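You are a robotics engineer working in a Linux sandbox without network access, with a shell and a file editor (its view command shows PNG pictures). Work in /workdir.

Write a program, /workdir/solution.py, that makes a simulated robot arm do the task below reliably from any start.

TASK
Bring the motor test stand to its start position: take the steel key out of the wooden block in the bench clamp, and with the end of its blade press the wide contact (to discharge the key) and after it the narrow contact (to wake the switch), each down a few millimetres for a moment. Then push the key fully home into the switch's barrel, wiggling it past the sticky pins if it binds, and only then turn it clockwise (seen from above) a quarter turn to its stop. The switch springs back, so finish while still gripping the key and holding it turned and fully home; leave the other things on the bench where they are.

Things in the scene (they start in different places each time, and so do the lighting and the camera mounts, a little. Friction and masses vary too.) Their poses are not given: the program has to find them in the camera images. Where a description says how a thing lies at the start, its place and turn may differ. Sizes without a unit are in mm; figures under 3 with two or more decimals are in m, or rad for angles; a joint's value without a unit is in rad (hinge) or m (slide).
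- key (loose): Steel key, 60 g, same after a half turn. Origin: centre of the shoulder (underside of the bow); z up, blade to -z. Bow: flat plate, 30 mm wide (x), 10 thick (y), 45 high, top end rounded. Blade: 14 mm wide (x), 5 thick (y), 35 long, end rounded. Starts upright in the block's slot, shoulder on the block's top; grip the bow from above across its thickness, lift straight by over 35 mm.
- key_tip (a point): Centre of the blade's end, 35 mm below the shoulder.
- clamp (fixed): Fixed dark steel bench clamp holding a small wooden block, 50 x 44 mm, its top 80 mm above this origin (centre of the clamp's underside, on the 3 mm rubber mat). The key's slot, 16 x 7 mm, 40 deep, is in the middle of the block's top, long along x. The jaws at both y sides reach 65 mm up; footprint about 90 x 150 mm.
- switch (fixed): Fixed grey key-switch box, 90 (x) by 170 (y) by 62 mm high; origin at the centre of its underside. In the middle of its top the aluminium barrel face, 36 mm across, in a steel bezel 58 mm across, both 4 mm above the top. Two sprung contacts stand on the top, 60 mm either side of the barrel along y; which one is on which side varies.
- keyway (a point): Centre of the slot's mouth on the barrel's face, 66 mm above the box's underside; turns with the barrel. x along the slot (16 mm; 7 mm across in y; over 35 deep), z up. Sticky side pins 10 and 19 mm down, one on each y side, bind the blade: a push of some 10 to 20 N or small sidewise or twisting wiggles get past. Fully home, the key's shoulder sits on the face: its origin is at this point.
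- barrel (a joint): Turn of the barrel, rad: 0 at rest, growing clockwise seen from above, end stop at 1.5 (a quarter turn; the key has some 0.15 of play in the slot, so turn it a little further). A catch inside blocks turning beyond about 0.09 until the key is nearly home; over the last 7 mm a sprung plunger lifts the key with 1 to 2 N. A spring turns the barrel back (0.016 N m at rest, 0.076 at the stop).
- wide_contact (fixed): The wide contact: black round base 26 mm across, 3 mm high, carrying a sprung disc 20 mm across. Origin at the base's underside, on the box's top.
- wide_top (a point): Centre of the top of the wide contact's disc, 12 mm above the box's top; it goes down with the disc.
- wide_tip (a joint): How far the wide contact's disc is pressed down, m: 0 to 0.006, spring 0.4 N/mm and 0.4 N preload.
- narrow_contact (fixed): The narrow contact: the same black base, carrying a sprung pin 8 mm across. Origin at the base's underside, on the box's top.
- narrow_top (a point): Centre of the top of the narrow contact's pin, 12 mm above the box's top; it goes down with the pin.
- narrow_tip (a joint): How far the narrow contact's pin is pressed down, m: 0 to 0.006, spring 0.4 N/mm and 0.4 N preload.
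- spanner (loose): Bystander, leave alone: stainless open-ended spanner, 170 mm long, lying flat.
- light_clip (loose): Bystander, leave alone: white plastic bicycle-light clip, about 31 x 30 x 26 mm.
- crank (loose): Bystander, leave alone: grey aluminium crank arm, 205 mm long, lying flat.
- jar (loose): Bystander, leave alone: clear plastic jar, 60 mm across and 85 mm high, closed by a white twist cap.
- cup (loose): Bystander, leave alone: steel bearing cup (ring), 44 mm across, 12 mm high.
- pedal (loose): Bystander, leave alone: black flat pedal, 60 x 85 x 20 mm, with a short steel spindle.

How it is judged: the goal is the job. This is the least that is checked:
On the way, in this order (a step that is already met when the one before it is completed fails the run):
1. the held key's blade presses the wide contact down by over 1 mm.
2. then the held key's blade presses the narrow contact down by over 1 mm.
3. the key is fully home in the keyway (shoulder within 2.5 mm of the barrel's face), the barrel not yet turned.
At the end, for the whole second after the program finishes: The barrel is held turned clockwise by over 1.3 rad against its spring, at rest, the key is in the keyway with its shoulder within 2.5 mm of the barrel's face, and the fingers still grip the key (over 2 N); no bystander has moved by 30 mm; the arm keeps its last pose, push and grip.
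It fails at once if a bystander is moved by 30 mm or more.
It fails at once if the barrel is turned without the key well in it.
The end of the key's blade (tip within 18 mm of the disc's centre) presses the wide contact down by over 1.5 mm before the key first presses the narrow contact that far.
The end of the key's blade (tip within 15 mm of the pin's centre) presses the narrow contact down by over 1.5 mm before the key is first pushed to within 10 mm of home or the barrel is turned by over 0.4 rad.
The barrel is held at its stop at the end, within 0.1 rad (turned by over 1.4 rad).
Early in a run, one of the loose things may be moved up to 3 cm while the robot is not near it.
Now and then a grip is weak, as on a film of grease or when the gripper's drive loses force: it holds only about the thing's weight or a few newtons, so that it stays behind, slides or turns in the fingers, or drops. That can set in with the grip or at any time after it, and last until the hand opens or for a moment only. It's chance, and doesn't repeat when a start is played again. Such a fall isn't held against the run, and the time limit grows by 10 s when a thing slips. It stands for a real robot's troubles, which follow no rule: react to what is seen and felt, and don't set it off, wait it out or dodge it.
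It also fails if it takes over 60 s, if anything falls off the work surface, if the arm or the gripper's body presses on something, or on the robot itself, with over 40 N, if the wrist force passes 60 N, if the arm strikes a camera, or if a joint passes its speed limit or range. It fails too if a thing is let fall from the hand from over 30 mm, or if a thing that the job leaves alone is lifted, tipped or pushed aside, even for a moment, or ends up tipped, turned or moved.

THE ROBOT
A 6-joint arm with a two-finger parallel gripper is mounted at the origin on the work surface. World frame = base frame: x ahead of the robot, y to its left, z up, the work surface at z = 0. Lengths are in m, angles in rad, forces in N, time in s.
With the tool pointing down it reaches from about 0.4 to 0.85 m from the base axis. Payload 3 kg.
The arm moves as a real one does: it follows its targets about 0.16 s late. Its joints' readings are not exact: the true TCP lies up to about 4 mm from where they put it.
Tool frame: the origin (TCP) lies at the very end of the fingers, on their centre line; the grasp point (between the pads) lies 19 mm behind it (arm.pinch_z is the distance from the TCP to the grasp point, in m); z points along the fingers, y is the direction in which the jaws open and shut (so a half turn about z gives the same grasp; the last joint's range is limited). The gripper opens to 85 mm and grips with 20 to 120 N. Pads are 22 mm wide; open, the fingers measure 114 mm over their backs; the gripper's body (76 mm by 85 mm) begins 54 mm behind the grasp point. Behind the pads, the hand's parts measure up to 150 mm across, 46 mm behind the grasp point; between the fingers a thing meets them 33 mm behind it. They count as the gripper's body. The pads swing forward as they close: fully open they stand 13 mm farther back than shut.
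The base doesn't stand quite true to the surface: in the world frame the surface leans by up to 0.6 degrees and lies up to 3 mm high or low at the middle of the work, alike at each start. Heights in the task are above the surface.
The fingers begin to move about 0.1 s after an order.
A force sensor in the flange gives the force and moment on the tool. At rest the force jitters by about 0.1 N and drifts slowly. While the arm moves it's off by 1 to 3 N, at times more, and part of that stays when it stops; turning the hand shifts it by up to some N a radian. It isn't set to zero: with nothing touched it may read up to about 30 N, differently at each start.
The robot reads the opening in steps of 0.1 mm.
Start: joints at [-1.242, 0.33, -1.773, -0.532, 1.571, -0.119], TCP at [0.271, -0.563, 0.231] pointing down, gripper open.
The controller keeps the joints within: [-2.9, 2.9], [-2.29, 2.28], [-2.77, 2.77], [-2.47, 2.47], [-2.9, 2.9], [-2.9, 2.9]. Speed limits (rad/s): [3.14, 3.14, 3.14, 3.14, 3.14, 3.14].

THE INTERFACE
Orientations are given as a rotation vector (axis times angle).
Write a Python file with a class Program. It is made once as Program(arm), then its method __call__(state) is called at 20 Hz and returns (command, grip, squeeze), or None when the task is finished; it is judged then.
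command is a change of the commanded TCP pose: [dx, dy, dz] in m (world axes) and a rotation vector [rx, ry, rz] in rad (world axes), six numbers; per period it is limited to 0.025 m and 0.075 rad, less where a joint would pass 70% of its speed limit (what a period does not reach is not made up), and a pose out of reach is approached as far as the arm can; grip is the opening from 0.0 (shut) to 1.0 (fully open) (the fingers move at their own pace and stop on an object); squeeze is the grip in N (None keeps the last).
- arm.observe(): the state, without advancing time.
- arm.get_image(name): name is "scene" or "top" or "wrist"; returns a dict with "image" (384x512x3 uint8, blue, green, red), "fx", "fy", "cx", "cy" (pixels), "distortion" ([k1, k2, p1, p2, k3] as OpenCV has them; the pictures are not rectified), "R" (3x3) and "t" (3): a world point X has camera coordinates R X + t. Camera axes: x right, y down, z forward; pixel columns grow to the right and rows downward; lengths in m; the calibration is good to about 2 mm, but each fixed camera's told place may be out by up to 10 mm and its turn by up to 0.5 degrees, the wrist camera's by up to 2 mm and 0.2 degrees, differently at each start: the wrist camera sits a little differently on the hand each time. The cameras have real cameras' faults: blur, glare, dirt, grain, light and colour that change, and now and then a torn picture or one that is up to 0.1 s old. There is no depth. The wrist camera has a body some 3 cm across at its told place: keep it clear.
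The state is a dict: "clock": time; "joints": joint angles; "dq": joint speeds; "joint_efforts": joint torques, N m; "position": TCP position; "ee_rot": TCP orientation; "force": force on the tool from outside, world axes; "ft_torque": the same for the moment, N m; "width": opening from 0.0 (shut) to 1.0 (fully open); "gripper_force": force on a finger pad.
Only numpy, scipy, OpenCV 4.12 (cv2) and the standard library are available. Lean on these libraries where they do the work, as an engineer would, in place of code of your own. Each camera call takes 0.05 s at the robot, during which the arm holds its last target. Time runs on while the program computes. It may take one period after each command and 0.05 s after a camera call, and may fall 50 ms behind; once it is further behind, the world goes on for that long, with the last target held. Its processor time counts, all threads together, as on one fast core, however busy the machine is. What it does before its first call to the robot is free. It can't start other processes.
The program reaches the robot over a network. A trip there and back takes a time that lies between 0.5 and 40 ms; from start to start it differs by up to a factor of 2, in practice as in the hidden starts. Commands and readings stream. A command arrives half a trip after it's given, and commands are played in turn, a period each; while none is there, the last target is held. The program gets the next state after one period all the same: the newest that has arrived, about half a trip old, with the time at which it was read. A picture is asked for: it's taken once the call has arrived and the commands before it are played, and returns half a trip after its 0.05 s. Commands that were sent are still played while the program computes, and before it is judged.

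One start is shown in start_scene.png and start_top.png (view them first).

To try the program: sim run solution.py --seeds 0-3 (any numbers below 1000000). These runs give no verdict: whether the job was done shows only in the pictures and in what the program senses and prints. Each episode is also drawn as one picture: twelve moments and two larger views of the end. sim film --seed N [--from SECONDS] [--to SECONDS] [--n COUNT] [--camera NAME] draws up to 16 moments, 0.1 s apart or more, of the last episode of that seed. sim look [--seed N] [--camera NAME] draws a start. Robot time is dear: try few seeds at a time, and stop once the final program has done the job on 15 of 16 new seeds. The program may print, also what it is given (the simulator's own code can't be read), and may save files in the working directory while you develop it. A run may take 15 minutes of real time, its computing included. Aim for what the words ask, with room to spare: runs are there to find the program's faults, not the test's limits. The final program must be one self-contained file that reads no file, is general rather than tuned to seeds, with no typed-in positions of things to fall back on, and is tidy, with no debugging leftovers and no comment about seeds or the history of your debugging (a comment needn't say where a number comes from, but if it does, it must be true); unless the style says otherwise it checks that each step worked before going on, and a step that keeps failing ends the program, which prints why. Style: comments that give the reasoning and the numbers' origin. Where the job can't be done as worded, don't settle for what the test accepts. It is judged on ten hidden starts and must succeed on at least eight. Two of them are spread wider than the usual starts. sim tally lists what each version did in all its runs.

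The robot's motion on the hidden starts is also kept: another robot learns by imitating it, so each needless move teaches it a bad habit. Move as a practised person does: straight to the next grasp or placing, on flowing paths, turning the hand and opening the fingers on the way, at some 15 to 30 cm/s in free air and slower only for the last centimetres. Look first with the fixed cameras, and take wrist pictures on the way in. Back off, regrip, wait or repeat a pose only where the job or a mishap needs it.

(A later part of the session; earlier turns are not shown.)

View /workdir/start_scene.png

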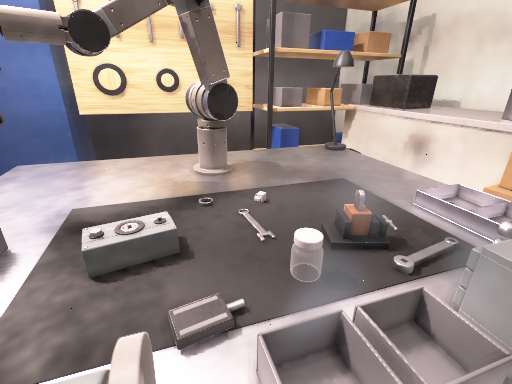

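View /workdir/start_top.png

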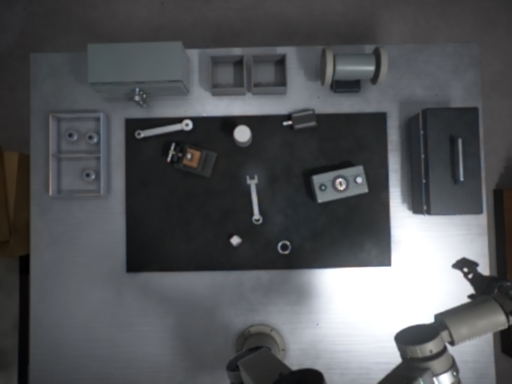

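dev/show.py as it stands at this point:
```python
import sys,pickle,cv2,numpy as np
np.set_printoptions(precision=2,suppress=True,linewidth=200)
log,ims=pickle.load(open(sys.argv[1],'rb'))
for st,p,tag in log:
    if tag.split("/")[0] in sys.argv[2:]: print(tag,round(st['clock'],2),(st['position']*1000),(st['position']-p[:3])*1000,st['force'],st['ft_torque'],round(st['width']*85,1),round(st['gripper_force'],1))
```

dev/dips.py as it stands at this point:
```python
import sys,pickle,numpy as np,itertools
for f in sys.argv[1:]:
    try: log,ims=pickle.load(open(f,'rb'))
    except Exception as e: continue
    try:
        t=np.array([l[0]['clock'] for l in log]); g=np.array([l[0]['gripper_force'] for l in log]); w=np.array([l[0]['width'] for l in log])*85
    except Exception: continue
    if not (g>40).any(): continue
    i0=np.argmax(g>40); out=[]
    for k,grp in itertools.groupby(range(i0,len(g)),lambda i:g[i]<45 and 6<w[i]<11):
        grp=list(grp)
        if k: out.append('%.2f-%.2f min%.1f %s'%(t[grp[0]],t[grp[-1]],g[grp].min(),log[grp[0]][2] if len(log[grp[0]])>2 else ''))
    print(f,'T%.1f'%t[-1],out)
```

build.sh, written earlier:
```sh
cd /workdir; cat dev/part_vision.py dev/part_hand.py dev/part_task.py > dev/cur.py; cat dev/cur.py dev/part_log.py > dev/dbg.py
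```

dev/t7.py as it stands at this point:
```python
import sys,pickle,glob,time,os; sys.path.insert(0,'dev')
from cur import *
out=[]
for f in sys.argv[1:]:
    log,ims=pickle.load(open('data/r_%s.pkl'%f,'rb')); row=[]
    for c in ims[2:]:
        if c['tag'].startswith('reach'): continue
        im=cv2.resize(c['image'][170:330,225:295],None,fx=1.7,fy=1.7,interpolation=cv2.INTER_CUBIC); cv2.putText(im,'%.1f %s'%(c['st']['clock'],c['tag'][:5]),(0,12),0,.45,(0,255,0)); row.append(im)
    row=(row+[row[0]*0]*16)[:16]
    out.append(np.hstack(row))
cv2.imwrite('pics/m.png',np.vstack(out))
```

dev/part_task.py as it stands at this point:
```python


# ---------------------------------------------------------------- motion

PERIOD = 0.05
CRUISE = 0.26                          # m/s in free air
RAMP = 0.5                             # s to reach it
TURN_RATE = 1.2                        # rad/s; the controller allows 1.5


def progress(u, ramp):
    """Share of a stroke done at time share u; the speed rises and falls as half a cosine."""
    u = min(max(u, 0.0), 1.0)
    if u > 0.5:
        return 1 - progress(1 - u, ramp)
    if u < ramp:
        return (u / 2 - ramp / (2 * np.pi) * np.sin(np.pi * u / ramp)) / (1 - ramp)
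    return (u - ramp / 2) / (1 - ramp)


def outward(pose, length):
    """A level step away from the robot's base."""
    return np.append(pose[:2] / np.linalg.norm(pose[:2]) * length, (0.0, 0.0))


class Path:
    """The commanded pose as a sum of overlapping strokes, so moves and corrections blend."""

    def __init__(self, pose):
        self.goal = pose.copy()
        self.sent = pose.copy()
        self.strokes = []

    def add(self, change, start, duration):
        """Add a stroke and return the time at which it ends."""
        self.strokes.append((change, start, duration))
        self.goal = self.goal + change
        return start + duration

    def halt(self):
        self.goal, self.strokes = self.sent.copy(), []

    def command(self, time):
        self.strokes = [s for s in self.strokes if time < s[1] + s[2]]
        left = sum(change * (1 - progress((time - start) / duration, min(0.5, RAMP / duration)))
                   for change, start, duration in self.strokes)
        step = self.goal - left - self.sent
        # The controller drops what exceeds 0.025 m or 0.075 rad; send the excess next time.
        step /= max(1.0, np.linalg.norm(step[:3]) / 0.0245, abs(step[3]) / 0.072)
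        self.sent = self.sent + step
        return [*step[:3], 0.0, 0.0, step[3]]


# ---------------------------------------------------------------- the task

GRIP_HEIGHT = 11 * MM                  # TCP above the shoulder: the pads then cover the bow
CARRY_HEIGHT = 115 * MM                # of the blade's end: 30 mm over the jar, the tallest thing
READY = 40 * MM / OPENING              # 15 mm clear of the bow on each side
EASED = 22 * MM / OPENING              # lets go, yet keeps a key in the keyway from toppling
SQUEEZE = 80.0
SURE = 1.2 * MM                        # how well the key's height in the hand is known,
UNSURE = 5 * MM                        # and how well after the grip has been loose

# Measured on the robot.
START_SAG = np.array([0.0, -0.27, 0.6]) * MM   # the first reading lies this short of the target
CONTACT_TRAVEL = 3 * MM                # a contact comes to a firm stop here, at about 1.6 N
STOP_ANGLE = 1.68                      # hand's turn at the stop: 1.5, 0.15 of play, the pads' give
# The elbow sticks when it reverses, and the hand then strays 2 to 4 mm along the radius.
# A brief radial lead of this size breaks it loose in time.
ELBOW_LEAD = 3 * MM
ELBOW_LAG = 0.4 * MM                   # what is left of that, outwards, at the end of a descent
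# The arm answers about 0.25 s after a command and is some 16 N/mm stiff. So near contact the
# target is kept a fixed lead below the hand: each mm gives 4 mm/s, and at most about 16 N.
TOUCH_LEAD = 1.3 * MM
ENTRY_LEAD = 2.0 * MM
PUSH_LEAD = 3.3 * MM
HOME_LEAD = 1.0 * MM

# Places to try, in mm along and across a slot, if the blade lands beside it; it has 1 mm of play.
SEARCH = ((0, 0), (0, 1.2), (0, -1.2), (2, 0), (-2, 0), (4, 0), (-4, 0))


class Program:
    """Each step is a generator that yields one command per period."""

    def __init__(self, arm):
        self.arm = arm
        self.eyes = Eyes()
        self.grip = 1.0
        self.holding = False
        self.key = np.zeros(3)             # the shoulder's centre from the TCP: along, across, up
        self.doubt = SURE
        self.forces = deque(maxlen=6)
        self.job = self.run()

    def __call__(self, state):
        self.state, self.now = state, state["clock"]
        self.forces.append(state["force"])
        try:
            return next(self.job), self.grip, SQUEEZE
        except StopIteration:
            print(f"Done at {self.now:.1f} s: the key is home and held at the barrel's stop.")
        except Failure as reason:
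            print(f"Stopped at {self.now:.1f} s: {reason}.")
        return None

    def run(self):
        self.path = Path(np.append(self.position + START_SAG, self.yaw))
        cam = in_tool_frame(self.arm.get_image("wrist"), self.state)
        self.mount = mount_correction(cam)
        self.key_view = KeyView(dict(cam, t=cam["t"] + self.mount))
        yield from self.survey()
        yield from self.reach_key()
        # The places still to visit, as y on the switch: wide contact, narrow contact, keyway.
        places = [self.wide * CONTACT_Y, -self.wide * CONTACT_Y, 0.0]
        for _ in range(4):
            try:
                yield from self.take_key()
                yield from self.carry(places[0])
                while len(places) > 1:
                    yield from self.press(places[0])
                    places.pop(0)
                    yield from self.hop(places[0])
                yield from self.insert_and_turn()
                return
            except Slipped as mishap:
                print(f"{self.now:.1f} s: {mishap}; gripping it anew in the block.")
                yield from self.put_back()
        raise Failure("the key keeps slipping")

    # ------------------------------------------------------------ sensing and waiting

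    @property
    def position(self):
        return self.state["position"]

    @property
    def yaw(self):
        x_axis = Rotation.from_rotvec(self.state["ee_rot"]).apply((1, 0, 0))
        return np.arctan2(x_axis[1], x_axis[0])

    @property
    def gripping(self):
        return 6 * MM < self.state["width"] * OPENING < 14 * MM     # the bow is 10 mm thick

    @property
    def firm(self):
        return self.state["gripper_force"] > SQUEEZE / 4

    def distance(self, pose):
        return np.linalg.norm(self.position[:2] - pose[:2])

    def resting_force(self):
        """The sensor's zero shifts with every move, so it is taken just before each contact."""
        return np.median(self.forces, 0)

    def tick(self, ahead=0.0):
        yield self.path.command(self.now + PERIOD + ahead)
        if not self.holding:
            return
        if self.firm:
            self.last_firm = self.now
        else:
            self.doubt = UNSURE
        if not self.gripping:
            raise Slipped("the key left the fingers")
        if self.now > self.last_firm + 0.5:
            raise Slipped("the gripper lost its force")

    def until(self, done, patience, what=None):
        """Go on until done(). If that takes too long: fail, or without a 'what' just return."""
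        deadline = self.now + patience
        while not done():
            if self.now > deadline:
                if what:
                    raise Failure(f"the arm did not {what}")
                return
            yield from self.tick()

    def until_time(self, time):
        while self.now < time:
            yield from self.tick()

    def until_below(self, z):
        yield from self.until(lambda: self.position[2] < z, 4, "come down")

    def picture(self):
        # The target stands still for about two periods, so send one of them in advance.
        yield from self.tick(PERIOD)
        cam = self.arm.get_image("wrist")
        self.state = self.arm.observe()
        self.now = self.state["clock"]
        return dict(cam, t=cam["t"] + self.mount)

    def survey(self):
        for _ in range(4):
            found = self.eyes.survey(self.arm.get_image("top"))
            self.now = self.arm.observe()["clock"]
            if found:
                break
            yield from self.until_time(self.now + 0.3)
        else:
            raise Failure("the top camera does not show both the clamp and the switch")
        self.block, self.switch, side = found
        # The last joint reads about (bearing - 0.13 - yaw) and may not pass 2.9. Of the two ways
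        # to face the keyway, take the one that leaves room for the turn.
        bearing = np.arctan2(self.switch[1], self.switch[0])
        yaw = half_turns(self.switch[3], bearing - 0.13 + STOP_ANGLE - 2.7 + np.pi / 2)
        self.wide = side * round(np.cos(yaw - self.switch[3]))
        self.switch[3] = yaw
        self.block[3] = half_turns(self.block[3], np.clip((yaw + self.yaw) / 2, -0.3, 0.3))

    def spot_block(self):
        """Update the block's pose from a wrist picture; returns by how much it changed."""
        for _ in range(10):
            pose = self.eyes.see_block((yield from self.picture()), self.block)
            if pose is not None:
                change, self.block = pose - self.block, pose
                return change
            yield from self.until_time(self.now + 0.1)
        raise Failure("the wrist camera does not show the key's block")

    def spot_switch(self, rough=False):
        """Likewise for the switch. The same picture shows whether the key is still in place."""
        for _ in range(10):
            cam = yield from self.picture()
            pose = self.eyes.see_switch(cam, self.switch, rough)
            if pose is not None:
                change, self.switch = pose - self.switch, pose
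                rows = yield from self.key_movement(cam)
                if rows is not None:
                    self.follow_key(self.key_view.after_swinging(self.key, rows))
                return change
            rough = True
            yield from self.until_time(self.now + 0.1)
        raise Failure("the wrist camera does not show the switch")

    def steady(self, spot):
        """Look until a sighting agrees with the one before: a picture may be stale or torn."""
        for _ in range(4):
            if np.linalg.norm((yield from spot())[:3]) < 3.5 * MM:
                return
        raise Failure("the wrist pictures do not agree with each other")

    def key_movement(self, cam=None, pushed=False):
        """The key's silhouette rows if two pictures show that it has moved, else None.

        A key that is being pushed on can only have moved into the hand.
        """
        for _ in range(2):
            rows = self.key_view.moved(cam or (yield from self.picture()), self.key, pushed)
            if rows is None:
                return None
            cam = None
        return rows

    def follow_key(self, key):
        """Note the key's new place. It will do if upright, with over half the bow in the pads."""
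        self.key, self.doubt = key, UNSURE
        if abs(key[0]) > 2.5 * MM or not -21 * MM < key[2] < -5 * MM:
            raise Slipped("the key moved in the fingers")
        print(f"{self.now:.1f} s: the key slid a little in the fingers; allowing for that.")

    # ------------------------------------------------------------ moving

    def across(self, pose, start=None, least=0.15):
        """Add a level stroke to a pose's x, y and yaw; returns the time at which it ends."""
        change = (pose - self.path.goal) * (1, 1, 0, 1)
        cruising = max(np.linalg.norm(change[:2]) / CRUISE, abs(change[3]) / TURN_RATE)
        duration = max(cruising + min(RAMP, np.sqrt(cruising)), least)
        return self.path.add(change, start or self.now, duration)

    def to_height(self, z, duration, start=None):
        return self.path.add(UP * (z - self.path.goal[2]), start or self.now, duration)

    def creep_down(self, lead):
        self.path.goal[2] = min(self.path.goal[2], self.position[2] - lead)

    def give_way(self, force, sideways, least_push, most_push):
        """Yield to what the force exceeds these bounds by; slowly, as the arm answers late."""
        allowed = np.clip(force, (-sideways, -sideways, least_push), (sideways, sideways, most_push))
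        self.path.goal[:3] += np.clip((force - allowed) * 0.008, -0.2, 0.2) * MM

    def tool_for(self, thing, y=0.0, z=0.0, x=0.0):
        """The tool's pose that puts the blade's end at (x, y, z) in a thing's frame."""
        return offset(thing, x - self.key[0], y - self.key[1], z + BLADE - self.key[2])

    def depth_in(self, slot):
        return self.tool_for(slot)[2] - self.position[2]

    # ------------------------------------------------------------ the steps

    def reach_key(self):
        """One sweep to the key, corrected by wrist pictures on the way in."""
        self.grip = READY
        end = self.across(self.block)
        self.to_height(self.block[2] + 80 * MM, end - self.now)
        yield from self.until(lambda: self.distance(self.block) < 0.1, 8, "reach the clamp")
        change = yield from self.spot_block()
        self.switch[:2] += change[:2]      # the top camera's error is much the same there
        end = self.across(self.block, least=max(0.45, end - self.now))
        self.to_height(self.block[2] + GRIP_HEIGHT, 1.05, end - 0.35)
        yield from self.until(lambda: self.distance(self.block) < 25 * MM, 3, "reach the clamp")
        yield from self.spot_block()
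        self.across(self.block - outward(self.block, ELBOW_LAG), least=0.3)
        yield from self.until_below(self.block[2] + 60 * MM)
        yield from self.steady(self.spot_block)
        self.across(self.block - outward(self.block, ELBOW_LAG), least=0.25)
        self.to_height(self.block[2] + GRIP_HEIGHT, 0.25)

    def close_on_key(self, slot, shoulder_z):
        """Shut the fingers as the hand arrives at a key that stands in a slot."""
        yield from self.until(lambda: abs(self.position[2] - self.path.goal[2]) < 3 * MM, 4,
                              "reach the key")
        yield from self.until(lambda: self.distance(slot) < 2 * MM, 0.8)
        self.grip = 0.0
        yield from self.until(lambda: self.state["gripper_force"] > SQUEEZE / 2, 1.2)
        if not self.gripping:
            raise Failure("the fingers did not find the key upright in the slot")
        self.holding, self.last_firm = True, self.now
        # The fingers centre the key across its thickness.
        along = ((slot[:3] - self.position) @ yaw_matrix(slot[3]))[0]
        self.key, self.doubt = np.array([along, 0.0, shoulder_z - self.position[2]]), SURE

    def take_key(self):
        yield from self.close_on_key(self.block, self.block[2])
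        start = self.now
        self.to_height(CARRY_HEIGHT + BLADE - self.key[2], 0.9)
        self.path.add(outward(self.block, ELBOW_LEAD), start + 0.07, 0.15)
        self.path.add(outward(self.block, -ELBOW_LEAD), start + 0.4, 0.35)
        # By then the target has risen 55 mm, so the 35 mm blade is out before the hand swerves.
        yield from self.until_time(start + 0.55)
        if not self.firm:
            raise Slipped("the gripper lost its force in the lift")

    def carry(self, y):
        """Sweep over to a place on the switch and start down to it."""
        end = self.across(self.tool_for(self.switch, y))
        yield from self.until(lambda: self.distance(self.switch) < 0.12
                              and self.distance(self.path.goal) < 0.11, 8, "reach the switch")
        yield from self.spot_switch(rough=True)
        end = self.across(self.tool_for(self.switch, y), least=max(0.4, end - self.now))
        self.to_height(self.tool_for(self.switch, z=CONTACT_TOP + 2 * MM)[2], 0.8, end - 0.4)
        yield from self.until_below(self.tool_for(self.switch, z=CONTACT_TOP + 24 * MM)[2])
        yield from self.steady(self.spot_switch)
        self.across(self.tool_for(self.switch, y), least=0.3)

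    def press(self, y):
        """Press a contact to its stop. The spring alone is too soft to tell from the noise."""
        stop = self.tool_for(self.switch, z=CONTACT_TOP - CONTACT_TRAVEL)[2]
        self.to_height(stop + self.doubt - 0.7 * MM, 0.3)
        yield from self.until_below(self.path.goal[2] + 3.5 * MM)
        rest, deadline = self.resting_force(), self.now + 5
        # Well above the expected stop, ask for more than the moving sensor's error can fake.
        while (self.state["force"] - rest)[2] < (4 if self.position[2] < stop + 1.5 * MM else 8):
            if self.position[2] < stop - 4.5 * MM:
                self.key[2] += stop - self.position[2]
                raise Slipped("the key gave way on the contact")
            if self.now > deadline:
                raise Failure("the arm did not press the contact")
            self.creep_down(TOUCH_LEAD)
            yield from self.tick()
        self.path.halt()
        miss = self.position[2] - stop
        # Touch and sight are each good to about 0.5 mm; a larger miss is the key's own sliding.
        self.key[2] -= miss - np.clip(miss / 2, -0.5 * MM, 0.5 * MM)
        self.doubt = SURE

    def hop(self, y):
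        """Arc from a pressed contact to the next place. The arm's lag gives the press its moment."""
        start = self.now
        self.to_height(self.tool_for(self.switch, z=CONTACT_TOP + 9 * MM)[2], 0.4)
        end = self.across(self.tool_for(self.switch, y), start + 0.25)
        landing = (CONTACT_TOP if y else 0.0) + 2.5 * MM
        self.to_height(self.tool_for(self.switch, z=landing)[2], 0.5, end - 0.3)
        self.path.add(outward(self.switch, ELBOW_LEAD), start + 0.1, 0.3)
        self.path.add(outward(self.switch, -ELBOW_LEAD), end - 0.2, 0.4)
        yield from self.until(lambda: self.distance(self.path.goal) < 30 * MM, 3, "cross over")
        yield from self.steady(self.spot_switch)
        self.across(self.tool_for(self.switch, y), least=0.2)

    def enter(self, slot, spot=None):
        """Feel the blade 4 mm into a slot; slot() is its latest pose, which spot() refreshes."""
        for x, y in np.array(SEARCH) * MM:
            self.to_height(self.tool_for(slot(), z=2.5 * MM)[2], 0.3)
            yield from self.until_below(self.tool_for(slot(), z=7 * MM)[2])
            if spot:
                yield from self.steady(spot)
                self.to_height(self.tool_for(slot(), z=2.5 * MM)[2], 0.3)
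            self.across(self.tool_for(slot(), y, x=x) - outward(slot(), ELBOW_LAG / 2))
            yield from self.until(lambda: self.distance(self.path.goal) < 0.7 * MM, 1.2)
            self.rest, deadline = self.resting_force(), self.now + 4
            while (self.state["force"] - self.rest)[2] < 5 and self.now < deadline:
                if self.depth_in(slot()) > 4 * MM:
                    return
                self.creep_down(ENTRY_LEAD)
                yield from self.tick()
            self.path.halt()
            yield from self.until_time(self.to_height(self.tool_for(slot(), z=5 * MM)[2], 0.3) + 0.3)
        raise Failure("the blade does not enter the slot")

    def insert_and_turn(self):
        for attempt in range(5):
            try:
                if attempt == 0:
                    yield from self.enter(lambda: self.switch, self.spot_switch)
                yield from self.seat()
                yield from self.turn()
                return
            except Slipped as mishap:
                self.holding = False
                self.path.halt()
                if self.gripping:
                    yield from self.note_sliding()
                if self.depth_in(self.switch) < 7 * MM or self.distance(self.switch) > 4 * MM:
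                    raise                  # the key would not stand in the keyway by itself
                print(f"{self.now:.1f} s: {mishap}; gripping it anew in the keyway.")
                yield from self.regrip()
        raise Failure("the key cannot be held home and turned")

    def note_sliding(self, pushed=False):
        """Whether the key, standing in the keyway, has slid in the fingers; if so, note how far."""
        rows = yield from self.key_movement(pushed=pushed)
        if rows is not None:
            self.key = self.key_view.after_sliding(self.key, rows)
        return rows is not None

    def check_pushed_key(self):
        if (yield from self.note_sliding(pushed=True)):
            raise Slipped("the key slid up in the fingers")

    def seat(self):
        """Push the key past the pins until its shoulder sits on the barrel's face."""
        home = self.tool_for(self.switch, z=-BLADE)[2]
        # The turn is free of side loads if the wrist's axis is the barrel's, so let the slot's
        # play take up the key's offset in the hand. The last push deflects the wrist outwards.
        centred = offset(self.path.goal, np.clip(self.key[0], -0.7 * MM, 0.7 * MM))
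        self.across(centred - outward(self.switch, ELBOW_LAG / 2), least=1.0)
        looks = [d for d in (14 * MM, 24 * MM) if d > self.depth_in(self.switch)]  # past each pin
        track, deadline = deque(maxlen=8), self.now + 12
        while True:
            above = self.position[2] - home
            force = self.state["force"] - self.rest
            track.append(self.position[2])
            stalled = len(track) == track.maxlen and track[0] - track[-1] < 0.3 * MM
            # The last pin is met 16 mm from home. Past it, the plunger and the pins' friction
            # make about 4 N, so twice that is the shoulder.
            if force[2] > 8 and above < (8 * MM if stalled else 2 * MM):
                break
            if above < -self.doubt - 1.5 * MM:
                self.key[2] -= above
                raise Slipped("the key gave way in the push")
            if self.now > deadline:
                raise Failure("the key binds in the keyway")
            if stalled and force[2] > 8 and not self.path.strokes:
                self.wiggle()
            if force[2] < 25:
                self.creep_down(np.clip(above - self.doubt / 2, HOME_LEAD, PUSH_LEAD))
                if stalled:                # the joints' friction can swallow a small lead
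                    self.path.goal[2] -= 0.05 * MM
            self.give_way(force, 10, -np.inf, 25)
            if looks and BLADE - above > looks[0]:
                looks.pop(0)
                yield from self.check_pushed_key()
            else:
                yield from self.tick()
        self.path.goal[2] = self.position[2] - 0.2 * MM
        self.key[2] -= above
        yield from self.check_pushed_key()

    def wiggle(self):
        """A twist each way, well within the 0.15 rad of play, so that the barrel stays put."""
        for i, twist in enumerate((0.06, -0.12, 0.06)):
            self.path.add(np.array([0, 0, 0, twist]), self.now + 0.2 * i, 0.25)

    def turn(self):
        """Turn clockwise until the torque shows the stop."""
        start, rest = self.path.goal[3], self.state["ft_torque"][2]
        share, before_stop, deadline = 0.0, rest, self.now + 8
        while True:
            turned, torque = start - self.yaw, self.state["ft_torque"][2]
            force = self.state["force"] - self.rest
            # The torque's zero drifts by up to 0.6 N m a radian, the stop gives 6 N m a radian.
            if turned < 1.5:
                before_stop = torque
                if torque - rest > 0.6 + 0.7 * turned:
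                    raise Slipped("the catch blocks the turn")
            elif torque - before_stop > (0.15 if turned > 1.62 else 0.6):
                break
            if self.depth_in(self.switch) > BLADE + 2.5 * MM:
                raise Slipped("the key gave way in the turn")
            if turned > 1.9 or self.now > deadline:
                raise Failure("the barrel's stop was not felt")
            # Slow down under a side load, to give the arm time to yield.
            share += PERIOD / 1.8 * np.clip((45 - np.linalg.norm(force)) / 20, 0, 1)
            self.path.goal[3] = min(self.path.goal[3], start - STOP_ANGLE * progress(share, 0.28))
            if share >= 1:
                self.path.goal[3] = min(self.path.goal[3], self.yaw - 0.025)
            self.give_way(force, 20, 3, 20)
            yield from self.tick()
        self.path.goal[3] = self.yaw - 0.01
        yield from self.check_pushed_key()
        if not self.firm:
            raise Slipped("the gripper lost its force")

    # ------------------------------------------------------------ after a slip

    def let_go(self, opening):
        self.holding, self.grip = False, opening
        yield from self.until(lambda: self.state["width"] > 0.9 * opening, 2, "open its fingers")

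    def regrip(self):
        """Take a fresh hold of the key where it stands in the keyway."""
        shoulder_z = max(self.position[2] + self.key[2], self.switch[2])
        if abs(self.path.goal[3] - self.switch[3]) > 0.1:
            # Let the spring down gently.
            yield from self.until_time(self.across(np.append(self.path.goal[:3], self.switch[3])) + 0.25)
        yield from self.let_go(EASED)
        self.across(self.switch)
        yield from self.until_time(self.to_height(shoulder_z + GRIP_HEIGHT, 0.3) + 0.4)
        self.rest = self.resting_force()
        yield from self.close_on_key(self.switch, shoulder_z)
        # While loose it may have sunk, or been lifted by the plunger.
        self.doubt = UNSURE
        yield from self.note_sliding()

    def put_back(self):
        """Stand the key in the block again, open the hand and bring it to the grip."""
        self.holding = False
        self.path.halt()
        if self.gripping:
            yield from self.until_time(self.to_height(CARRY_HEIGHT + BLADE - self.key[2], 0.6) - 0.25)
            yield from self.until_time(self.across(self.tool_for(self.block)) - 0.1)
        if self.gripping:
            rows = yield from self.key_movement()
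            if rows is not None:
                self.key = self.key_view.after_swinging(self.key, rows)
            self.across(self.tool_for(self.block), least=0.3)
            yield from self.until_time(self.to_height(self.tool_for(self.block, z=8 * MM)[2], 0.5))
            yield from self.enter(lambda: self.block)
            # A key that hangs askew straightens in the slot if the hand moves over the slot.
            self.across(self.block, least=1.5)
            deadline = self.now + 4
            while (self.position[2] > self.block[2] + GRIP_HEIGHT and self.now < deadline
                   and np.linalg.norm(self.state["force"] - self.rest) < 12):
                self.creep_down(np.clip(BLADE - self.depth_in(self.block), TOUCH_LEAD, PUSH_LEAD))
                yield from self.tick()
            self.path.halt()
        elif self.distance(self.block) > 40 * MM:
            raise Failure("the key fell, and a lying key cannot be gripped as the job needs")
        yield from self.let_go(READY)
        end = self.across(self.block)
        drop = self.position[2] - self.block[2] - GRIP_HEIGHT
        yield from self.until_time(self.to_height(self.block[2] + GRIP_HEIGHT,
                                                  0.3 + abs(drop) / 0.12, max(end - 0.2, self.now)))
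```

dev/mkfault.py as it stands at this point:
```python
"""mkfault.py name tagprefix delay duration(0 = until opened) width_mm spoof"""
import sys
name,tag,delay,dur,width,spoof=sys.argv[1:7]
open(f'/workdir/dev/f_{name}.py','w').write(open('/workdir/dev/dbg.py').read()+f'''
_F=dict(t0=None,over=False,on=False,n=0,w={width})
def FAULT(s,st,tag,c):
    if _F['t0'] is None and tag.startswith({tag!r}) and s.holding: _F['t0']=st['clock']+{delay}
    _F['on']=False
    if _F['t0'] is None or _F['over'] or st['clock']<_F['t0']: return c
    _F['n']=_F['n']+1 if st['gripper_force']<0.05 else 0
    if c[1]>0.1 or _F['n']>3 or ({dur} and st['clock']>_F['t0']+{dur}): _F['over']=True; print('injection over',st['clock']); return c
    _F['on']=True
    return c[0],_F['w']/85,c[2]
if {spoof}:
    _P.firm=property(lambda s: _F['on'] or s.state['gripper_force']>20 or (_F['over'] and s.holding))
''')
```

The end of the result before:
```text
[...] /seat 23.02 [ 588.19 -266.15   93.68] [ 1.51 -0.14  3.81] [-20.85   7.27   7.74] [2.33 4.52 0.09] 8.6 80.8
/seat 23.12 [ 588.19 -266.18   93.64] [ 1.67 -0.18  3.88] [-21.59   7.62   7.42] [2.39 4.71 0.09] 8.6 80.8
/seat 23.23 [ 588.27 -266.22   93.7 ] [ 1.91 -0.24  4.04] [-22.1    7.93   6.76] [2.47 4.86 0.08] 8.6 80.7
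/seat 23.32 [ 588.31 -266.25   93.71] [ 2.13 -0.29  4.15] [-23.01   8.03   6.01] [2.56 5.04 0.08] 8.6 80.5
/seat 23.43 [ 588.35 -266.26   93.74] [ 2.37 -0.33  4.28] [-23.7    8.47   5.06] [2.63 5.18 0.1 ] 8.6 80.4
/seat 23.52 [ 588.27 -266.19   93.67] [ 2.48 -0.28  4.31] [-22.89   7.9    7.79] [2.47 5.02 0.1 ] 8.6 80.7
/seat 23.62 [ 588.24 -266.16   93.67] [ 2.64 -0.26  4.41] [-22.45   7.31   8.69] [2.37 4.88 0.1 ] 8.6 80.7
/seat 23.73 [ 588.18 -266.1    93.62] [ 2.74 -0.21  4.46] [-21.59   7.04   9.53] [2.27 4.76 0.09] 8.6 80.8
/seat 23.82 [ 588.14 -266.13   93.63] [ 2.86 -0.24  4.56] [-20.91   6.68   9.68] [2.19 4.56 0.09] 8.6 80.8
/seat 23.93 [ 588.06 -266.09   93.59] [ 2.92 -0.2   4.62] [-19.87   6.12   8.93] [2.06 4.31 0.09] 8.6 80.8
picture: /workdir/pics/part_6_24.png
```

```bash
cd /workdir; cat dev/t7.py; python3 - <<'E'
import pickle,cv2,numpy as np
log,ims=pickle.load(open('data/r_4452870.pkl','rb'))
out=[]
for c in ims:
    t=c['st']['clock']
    if t>13.2:
        im=cv2.resize(c['image'][140:330,196:316],None,fx=2,fy=2,interpolation=cv2.INTER_CUBIC); cv2.putText(im,'%.1f'%t,(2,14),0,0.5,(0,255,255)); out.append(im)
out=out[:14]
while len(out)%7: out.append(out[0]*0)
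cv2.imwrite('pics/m.png',np.vstack([np.hstack(out[i:i+7]) for i in range(0,len(out),7)]))
E
python3 dev/show.py data/r_4452870.pkl insert_and_turn | awk '$2>24' | awk 'NR%8==0'| cut -c16-200
```

View /workdir/pics/m.png

```text
import sys,pickle,glob,time,os; sys.path.insert(0,'dev')
from cur import *
out=[]
for f in sys.argv[1:]:
    log,ims=pickle.load(open('data/r_%s.pkl'%f,'rb')); row=[]
    for c in ims[2:]:
        if c['tag'].startswith('reach'): continue
        im=cv2.resize(c['image'][170:330,225:295],None,fx=1.7,fy=1.7,interpolation=cv2.INTER_CUBIC); cv2.putText(im,'%.1f %s'%(c['st']['clock'],c['tag'][:5]),(0,12),0,.45,(0,255,0)); row.append(im)
    row=(row+[row[0]*0]*16)[:16]
    out.append(np.hstack(row))
cv2.imwrite('pics/m.png',np.vstack(out))
/seat 24.38 [ 587.81 -266.02   93.41] [ 3.14 -0.13  4.9 ] [-16.2    5.66   7.72] [1.93 3.5  0.11] 8.6 80.8
/seat 24.77 [ 587.63 -266.13   93.35] [ 3.16 -0.25  5.24] [-13.63   6.75   6.42] [2.16 2.9  0.09] 8.6 80.6
/seat 25.18 [ 587.54 -266.15   93.31] [ 3.18 -0.27  5.6 ] [-12.86   6.91   5.77] [2.22 2.78 0.09] 8.6 80.5
/seat 25.57 [ 587.55 -266.12   93.05] [ 3.31 -0.24  5.68] [-14.16   6.25   8.12] [2.17 3.   0.09] 8.6 80.8
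/seat 25.98 [ 587.57 -266.14   92.8 ] [ 3.49 -0.26  5.54] [-14.2    6.62   7.32] [2.2 3.  0.1] 8.6 80.8
/seat 26.38 [ 587.43 -266.07   92.68] [ 3.47 -0.19  5.82] [-11.44   4.84   5.74] [1.83 2.43 0.1 ] 8.6 80.6
/seat 26.77 [ 587.4  -266.07   92.28] [ 3.45 -0.19  5.77] [-11.21   4.25   6.32] [1.82 2.35 0.11] 8.6 80.7
/seat 27.18 [ 587.42 -266.08   92.05] [ 3.49 -0.2   5.64] [-11.44   4.45   6.8 ] [1.83 2.41 0.12] 8.6 80.7
/seat 27.57 [ 587.42 -266.06   92.07] [ 3.5  -0.18  6.06] [-11.51   4.43   6.82] [1.84 2.42 0.1 ] 8.6 80.7
/seat 27.98 [ 587.47 -266.09   91.48] [ 3.64 -0.21  5.67] [-13.04   4.67   6.88] [1.94 2.71 0.11] 8.6 80.7
/seat 28.38 [ 587.46 -266.09   91.41] [ 3.71 -0.21  5.79] [-12.66   4.8    6.17] [1.86 2.6  0.1 ] 8.6 80.6
/seat 28.77 [ 587.35 -266.02   91.34] [ 3.66 -0.14  6.12] [-11.04   3.89   5.12] [1.63 2.24 0.11] 8.6 80.6
/seat 29.18 [ 587.32 -266.02   90.73] [ 3.63 -0.14  5.67] [-10.52   3.69   6.78] [1.57 2.17 0.09] 8.6 80.7
/seat 29.57 [ 587.34 -266.04   90.71] [ 3.65 -0.16  5.89] [-10.93   4.18   7.3 ] [1.65 2.25 0.11] 8.6 80.8
/seat 29.98 [ 587.24 -265.96   90.2 ] [ 3.55 -0.08  5.59] [-8.19  2.5   5.45] [1.29 1.64 0.06] 8.6 80.6
/seat 30.38 [ 587.33 -266.01   90.1 ] [ 3.64 -0.13  5.78] [-10.83   3.73   5.63] [1.65 2.19 0.1 ] 8.6 80.3
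/seat 30.77 [ 587.38 -266.05   89.79] [ 3.71 -0.17  5.83] [-11.82   4.25   6.48] [1.74 2.4  0.1 ] 8.6 80.4
/seat 31.18 [ 587.41 -266.05   89.52] [ 3.8  -0.17  5.91] [-12.18   4.53   5.92] [1.84 2.55 0.1 ] 8.6 80.4
/seat 31.57 [ 587.28 -265.97   89.14] [ 3.76 -0.09  5.82] [-9.88  3.28  4.56] [1.47 1.97 0.1 ] 8.6 80.5
/seat 31.98 [ 587.27 -265.99   89.17] [ 3.75 -0.11  6.21] [-9.64  2.97  3.71] [1.46 1.94 0.1 ] 8.6 80.4
/seat 32.38 [ 587.21 -265.92   88.47] [ 3.69 -0.04  5.61] [-9.1   2.67  5.15] [1.33 1.7  0.11] 8.6 80.6
```

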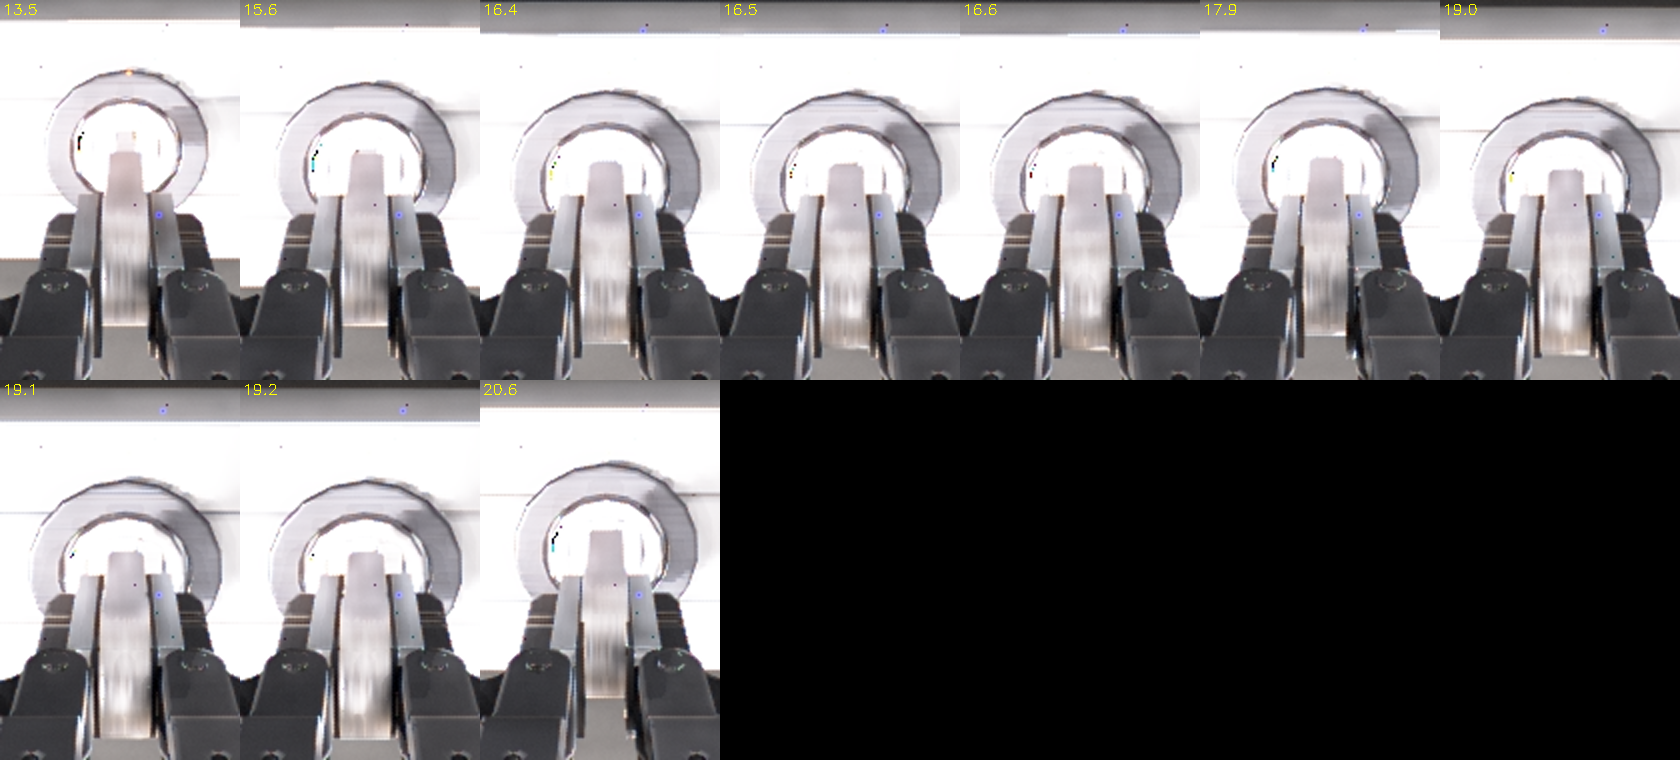

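```bash
cd /workdir; python3 - <<'E'
p='dev/part_task.py'; s=open(p).read()
def rep(a,b,n=1):
    global s
    assert s.count(a)==n,(a,s.count(a)); s=s.replace(a,b)
rep('''SQUEEZE = 80.0
''','''SQUEEZE = 80.0
LIGHT_SQUEEZE = 22.0                   # enough to push with, yet a leaning key can straighten
''')
rep('self.grip = 1.0\n','self.grip, self.squeeze = 1.0, SQUEEZE\n')
rep('self.grip, SQUEEZE\n','self.grip, self.squeeze\n')
rep('''self.state["gripper_force"] > SQUEEZE / 4''','''self.state["gripper_force"] > 12      # a failing drive leaves a few newtons''')
rep('self.grip = 0.0\n','self.grip, self.squeeze = 0.0, SQUEEZE\n')
rep('track[0] - track[-1] < 0.3 * MM','track[0] - track[-1] < 0.6 * MM')
rep('''            # The last pin is met 16 mm from home. Past it, the plunger and the pins' friction
            # make about 4 N, so twice that is the shoulder.
            if force[2] > 8 and above < (8 * MM if stalled else 2 * MM):
                break
''','''            # The last pin is met 16 mm from home. Past it, the plunger and the pins' friction
            # make about 4 N, so twice that is the shoulder; if it comes early, it must be firmer.
            if (force[2] > 8 and above < 2 * MM) or (force[2] > 18 and stalled and above < 8 * MM):
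                break
''')
rep('self.path.goal[2] -= 0.05 * MM','self.path.goal[2] -= 0.1 * MM')
rep('''        self.key[2] -= above
        yield from self.check_pushed_key()
''','''        self.key[2] -= above
        off_axis = self.distance(self.switch) > 1.5 * MM or np.linalg.norm(force[:2]) > 12
        if self.squeeze < SQUEEZE and off_axis:
            raise Slipped("the key straightened away from the wrist's axis")
        self.squeeze = SQUEEZE
        yield from self.check_pushed_key()
''')
rep('''barrel stays put."""
''','''barrel stays put."""
        self.squeeze = LIGHT_SQUEEZE
''')
rep('''        # While loose it may have sunk, or been lifted by the plunger.
        self.doubt = UNSURE
        yield from self.note_sliding()
''','''        # While loose it may have sunk, been lifted by the plunger or, if not far in, leant over.
        self.doubt = UNSURE
        yield from self.note_sliding()
        if shoulder_z > self.switch[2] + 8 * MM:
            self.squeeze = LIGHT_SQUEEZE
''')
rep('for attempt in range(5)','for attempt in range(6)')
open(p,'w').write(s)
E
sed -i "s/lambda s: _F\['on'\] or s.state\['gripper_force'\]>20 or (_F\['over'\] and s.holding)/lambda s: _F['on'] or s.state['gripper_force']>12/" dev/mkfault.py
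sh dev/build.sh;  python3 dev/mkfault.py d hop 0.6 0 9.93 1; python3 dev/mkfault.py b insert_and_turn/enter 0.9 0 9.95 0; sim run dev/f_d.py --seeds 24 | grep -v drawn;  sim run dev/f_b.py --seeds 25 | grep -v drawn
```

```text
seed 24: ran (34.03 s)
  peaks (forces smoothed over 0.04 s; joint_speed as a share of its limit): {'wrist_N': 28.25, 'joint_speed': 0.21}
  printed:
    /workdir/data/r_8674106.pkl
    16.6 s: the key slid up in the fingers; gripping it anew in the keyway.
    injection over 16.4833
    19.2 s: the key slid up in the fingers; gripping it anew in the keyway.
    Stopped at 32.7 s: the key binds in the keyway.
    reach_key@0.0:4N take_key@4.4:13N carry@5.8:4N press@8.8:3N hop@9.9:10N press@11.1:5N hop@12.1:5N enter@13.0:2N seat@14.6:7N note_sliding@16.4:4N regrip@16.5:4N seat@17.8:3N note_sliding@19.0:3N regrip@19.1:3N seat@20.6:29N @32.7:12N
    key [  0.4722   0.     -14.1012] turned -0.002 F [-9.6  6.9  3.9] TCP-keyway [-0.2 -0.2 15.9] q6 -0.14 grip 81
1 run
seed 25: ran (19.4 s)
  peaks (forces smoothed over 0.04 s; joint_speed as a share of its limit): {'wrist_N': 22.88, 'joint_speed': 0.41}
  printed:
    /workdir/data/r_4235741.pkl
    11.9 s: the gripper lost its force; gripping it anew in the keyway.
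    injection over 11.8333
    Done at 18.1 s: the key is home and held at the barrel's stop.
    reach_key@0.0:2N take_key@2.6:10N carry@4.0:3N press@6.2:3N hop@7.1:10N press@8.3:2N hop@9.1:8N enter@10.0:4N note_sliding@11.7:3N regrip@11.8:4N seat@13.2:10N turn@15.5:23N @18.0:23N
    key [ -0.0001   0.     -12.6232] turned 1.718 F [-14.2  -6.1  17.5] TCP-keyway [ 0.3 -0.4 12.5] q6 1.40 grip 83
1 run
```

```bash
cd /workdir; python3 dev/show.py data/r_8674106.pkl insert_and_turn | awk '$2>16.3' | awk 'NR%4==0'| cut -c16-200; python3 dev/dips.py data/r_8674106.pkl data/r_14503650.pkl data/r_4452870.pkl
```

```text
/regrip/let_go 16.67 [ 587.2  -265.66   84.52] [ 0.03  0.02 -0.02] [-2.26 -4.8   6.28] [-0.24  0.24  0.13] 9.9 1.3
/regrip 16.87 [ 587.06 -265.54   84.24] [-0.41  0.27 -1.95] [-1.52 -3.44  3.68] [0.02 0.11 0.11] 22.0 0.0
/regrip 17.07 [ 587.05 -265.53   84.24] [-0.49  0.31 -8.72] [-1.5  -3.12  3.76] [0.02 0.11 0.11] 22.0 0.0
/regrip 17.27 [ 585.69 -264.7    87.4 ] [-1.85  1.14 -5.57] [-1.55 -3.6   3.31] [0.03 0.11 0.12] 22.0 0.0
/regrip 17.47 [ 585.95 -264.87   90.28] [-1.59  0.97 -2.68] [-1.46 -3.82  3.37] [0.02 0.1  0.12] 22.0 0.0
/regrip/close_on_key 17.67 [ 587.08 -265.57   92.18] [-0.47  0.27 -0.78] [-2.05 -2.99  3.21] [0.02 0.09 0.12] 20.6 0.1
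/seat 17.95 [ 587.36 -265.82   92.68] [-0.18  0.03  3.35] [-2.74 -4.58  2.78] [-0.33  0.44  0.11] 8.9 80.5
/seat 18.15 [ 587.37 -265.76   92.67] [-0.18  0.08  3.33] [-2.95 -4.48  2.65] [-0.34  0.47  0.1 ] 8.9 80.5
/seat 18.35 [ 588.12 -266.21   92.01] [ 0.54 -0.35  3.3 ] [-2.02 -3.93  4.77] [-0.26  0.21  0.11] 9.8 16.0
/seat 18.55 [ 588.06 -266.17   89.96] [ 0.46 -0.31  3.3 ] [-1.67 -3.96  5.35] [-0.27  0.25  0.1 ] 9.8 15.9
/seat 18.75 [ 588.27 -266.28   87.89] [ 0.66 -0.42  3.3 ] [-1.26 -4.4   5.3 ] [-0.22  0.21  0.11] 9.8 15.9
/regrip/let_go 19.11 [ 588.66 -266.53   85.26] [ 1.05 -0.67  1.19] [-1.63 -3.73  5.44] [-0.11  0.19  0.1 ] 9.8 15.9
/regrip/let_go 19.39 [ 588.11 -266.16   84.56] [ 0.51 -0.3   0.48] [-1.68 -3.06  3.74] [0.03 0.11 0.12] 18.1 0.0
/regrip 19.59 [ 587.76 -265.95   84.21] [  0.21  -0.11 -10.14] [-1.56 -3.23  3.96] [0.04 0.12 0.1 ] 22.0 0.0
/regrip 19.79 [ 586.65 -265.3    87.32] [-0.89  0.54 -9.53] [-1.91 -3.65  3.52] [0.   0.11 0.13] 22.0 0.0
/regrip 19.99 [ 585.98 -264.88   93.38] [-1.57  0.96 -3.47] [-1.33 -3.54  3.72] [0.03 0.11 0.1 ] 22.0 0.0
/regrip/close_on_key 20.19 [ 586.05 -264.95   94.74] [-1.5   0.89 -2.12] [-1.61 -3.25  3.47] [0.01 0.12 0.1 ] 22.0 0.0
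/regrip/note_sliding/key_movement 20.39 [ 587.11 -265.65   96.25] [-0.43  0.2  -0.6 ] [-3.17 -5.1   3.56] [-0.29  0.48  0.1 ] 8.6 79.9
/seat 20.76 [ 587.26 -265.71   96.43] [-0.29  0.14  3.3 ] [-5.02 -3.73  2.61] [-0.11  0.92  0.1 ] 8.6 80.1
/seat 20.96 [ 587.46 -265.86   96.61] [-0.14  0.01  3.52] [-8.77 -2.56  2.55] [0.35 1.87 0.09] 8.6 80.0
/seat 21.16 [ 587.68 -265.95   96.2 ] [ 0.03 -0.04  3.51] [-12.97   0.82   7.69] [0.97 2.73 0.11] 8.6 80.9
/seat 21.36 [ 587.72 -265.98   95.88] [ 0.06 -0.04  3.4 ] [-13.74   1.61   9.65] [1.24 2.89 0.11] 8.6 81.2
/seat 21.56 [ 587.79 -266.02   95.75] [ 0.21 -0.08  3.66] [-14.93   2.63   9.84] [1.44 3.11 0.12] 8.6 81.2
/seat 21.76 [ 587.81 -265.98   95.47] [ 0.33 -0.04  3.78] [-15.39   3.19   9.84] [1.61 3.18 0.12] 8.6 81.2
/seat 21.96 [ 587.9  -266.09   95.28] [ 0.62 -0.14  3.99] [-17.56   4.17  11.48] [1.82 3.75 0.1 ] 8.6 81.4
/seat 22.16 [ 587.9  -266.03   94.84] [ 0.77 -0.09  3.85] [-16.7    5.31   8.3 ] [1.92 3.6  0.12] 8.6 80.8
/seat 22.36 [ 588.04 -266.05   94.7 ] [ 1.12 -0.1   3.92] [-18.84   5.71   9.51] [2.09 4.08 0.1 ] 8.6 81.0
/seat 22.56 [ 588.08 -266.13   94.76] [ 1.43 -0.18  4.37] [-19.95   5.13   7.01] [1.94 4.35 0.08] 8.6 80.6
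/seat 22.76 [ 588.24 -266.19   94.72] [ 1.91 -0.25  4.73] [-23.83   7.38  10.46] [2.37 5.21 0.1 ] 8.6 81.0
/seat 22.96 [ 588.51 -266.31   94.73] [ 2.59 -0.4   5.14] [-19.7    6.21   6.61] [2.15 4.26 0.1 ] 8.6 80.6
/seat 23.16 [ 588.63 -266.42   94.74] [ 3.05 -0.52  5.55] [-22.44   6.01   9.92] [2.18 5.02 0.05] 8.6 81.0
/seat 23.36 [ 588.45 -266.27   94.57] [ 3.16 -0.36  5.78] [-20.1    5.56   8.46] [2.11 4.25 0.13] 8.6 81.0
/seat 23.56 [ 588.37 -266.22   94.55] [ 3.35 -0.32  6.17] [-19.76   5.31   8.77] [1.9  4.12 0.11] 8.6 81.0
/seat 23.76 [ 588.33 -266.2    94.55] [ 3.55 -0.29  6.57] [-18.77   5.27  10.6 ] [1.88 4.04 0.11] 8.6 81.0
/seat 23.96 [ 588.33 -266.21   93.99] [ 3.82 -0.3   6.4 ] [-19.23   5.62  12.07] [2.03 4.19 0.09] 8.6 81.3
/seat 24.16 [ 587.93 -266.36   93.48] [ 3.53 -0.46  5.9 ] [-14.72   5.6    7.9 ] [2.11 2.97 0.1 ] 8.6 80.9
/seat 24.36 [ 587.81 -266.31   93.36] [ 3.47 -0.41  5.98] [-11.71   5.4    5.88] [2.13 2.44 0.15] 8.6 80.7
/seat 24.56 [ 587.74 -266.29   93.28] [ 3.4  -0.39  6.29] [-10.9    5.19   6.57] [1.88 2.28 0.08] 8.6 80.7
/seat 24.76 [ 587.84 -266.36   92.99] [ 3.54 -0.46  6.41] [-12.82   6.15   8.46] [2.18 2.7  0.1 ] 8.6 80.9
/seat 24.96 [ 587.8  -266.34   92.54] [ 3.53 -0.44  6.16] [-12.29   6.01   7.6 ] [2.14 2.57 0.11] 8.6 80.8
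/seat 25.16 [ 587.76 -266.3    92.24] [ 3.51 -0.4   5.86] [-11.96   5.69   7.49] [2.08 2.47 0.11] 8.6 80.7
/seat 25.36 [ 587.76 -266.32   92.25] [ 3.53 -0.42  6.27] [-11.85   5.74   7.44] [2.1  2.49 0.09] 8.6 80.7
/seat 25.56 [ 587.76 -266.33   92.27] [ 3.54 -0.43  6.68] [-11.91   5.58   6.26] [2.11 2.51 0.1 ] 8.6 80.6
/seat 25.76 [ 587.75 -266.3    91.52] [ 3.56 -0.39  6.23] [-12.01   5.61   7.74] [2.08 2.5  0.1 ] 8.6 80.8
/seat 26.04 [ 587.76 -266.29   91.16] [ 3.61 -0.39  5.87] [-12.63   5.64   8.11] [2.07 2.61 0.1 ] 8.6 80.8
/seat 26.24 [ 587.76 -266.3    91.17] [ 3.65 -0.4   6.18] [-12.58   5.61   8.36] [2.07 2.61 0.11] 8.6 80.8
/seat 26.44 [ 587.72 -266.29   91.12] [ 3.65 -0.38  6.53] [-12.56   5.44   8.22] [2.09 2.62 0.12] 8.6 80.8
/seat 26.64 [ 587.7  -266.26   90.58] [ 3.66 -0.35  6.29] [-12.22   5.     7.35] [1.94 2.49 0.1 ] 8.6 80.7
/seat 26.84 [ 587.66 -266.3    90.29] [ 3.63 -0.4   6.  ] [-11.65   4.46   7.13] [1.85 2.41 0.1 ] 8.6 80.7
/seat 27.04 [ 587.64 -266.26   90.12] [ 3.6  -0.35  6.14] [-10.62   3.96   6.62] [1.72 2.2  0.09] 8.6 80.7
/seat 27.24 [ 587.62 -266.24   90.12] [ 3.59 -0.34  6.54] [-10.67   4.1    6.37] [1.72 2.21 0.1 ] 8.6 80.6
/seat 27.44 [ 587.71 -266.29   89.62] [ 3.72 -0.39  6.44] [-13.44   5.43   7.44] [2.02 2.72 0.11] 8.6 80.8
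/seat 27.64 [ 587.71 -266.3    89.21] [ 3.79 -0.4   6.12] [-14.04   5.8    7.89] [2.13 2.89 0.12] 8.6 80.8
/seat 27.84 [ 587.56 -266.23   88.95] [ 3.73 -0.33  6.06] [-10.59   3.6    6.43] [1.62 2.07 0.11] 8.6 80.6
/seat 28.04 [ 587.52 -266.19   88.92] [ 3.69 -0.29  6.43] [-9.37  3.16  3.42] [1.53 1.85 0.11] 8.6 80.2
/seat 28.24 [ 587.55 -266.2    88.52] [ 3.71 -0.3   6.43] [-10.74   4.31   7.11] [1.73 2.15 0.1 ] 8.6 80.6
/seat 28.44 [ 587.56 -266.22   88.09] [ 3.72 -0.31  6.2 ] [-11.47   4.63   6.65] [1.78 2.25 0.11] 8.6 80.6
/seat 28.64 [ 587.57 -266.23   87.82] [ 3.75 -0.33  6.03] [-11.54   4.75   6.04] [1.79 2.27 0.09] 8.6 80.6
/seat 28.84 [ 587.56 -266.23   87.73] [ 3.74 -0.33  6.35] [-10.63   4.78   5.97] [1.71 2.16 0.08] 8.6 80.6
/seat 29.04 [ 587.61 -266.26   87.41] [ 3.8  -0.36  6.42] [-12.45   5.85   6.6 ] [2.   2.59 0.1 ] 8.6 80.7
/seat 29.24 [ 587.66 -266.28   87.08] [ 3.89 -0.37  6.5 ] [-13.92   6.52   7.4 ] [2.11 2.83 0.09] 8.6 80.7
/seat 29.44 [ 587.52 -266.19   86.59] [ 3.83 -0.28  6.2 ] [-10.53   4.47   6.06] [1.72 2.16 0.08] 8.6 80.7
/seat 29.64 [ 587.48 -266.18   86.38] [ 3.79 -0.28  5.99] [-10.8    4.75   6.8 ] [1.77 2.22 0.09] 8.6 80.7
/seat 29.84 [ 587.53 -266.19   86.39] [ 3.84 -0.28  6.4 ] [-10.85   4.94   6.38] [1.75 2.23 0.08] 8.6 80.7
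/seat 30.04 [ 587.52 -266.23   86.06] [ 3.83 -0.33  6.48] [-11.4    5.     7.44] [1.82 2.32 0.08] 8.6 80.7
/seat 30.24 [ 587.55 -266.2    85.69] [ 3.88 -0.3   6.4 ] [-12.27   5.34   7.64] [1.89 2.49 0.1 ] 8.6 80.8
/seat 30.44 [ 587.59 -266.2    85.41] [ 3.97 -0.29  6.32] [-13.25   5.71   7.91] [2.03 2.7  0.09] 8.6 80.8
/seat 30.64 [ 587.57 -266.22   85.15] [ 4.02 -0.32  6.46] [-14.06   6.2    7.6 ] [2.08 2.82 0.1 ] 8.6 80.8
/seat 30.84 [ 587.44 -266.15   84.77] [ 3.97 -0.25  6.49] [-11.16   4.34   7.13] [1.69 2.2  0.11] 8.6 80.8
/seat 31.04 [ 587.45 -266.18   84.49] [ 3.97 -0.27  6.41] [-11.02   4.28   7.42] [1.73 2.26 0.1 ] 8.6 80.9
/seat 31.24 [ 587.43 -266.15   84.21] [ 3.96 -0.25  6.33] [-10.51   4.31   6.98] [1.66 2.09 0.09] 8.6 80.8
/seat 31.44 [ 587.44 -266.12   84.  ] [ 3.96 -0.22  6.52] [-11.21   4.58   6.94] [1.73 2.23 0.1 ] 8.6 80.8
/seat 31.64 [ 587.47 -266.15   83.68] [ 4.01 -0.25  6.59] [-12.32   4.92   7.18] [1.82 2.4  0.11] 8.6 80.9
/seat 31.84 [ 587.51 -266.19   83.32] [ 4.1  -0.29  6.33] [-12.86   5.22   8.23] [1.96 2.6  0.11] 8.6 80.9
/seat 32.04 [ 587.5  -266.17   83.11] [ 4.14 -0.26  6.33] [-13.44   5.68   8.25] [2.   2.71 0.12] 8.6 80.9
/seat 32.24 [ 587.48 -266.15   82.97] [ 4.17 -0.25  6.59] [-12.41   5.29   8.39] [1.87 2.48 0.11] 8.6 80.9
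/seat 32.44 [ 587.37 -266.07   82.58] [ 4.06 -0.17  6.59] [-10.84   3.94   7.88] [1.64 2.1  0.12] 8.6 80.9
/seat 32.64 [ 587.35 -266.08   82.19] [ 4.05 -0.17  6.2 ] [-10.88   3.73   7.61] [1.64 2.12 0.1 ] 8.6 80.9
data/r_8674106.pkl T32.7 ['10.65-16.67 min1.1 hop', '18.20-19.29 min15.9 insert_and_turn/seat']
data/r_14503650.pkl T23.3 ['12.47-14.45 min0.0 insert_and_turn/seat', '17.23-17.23 min43.5 insert_and_turn/regrip/let_go']
data/r_4452870.pkl T32.6 ['7.48-7.58 min4.4 carry', '10.85-16.72 min1.0 hop', '18.10-19.34 min1.5 insert_and_turn/seat']
```

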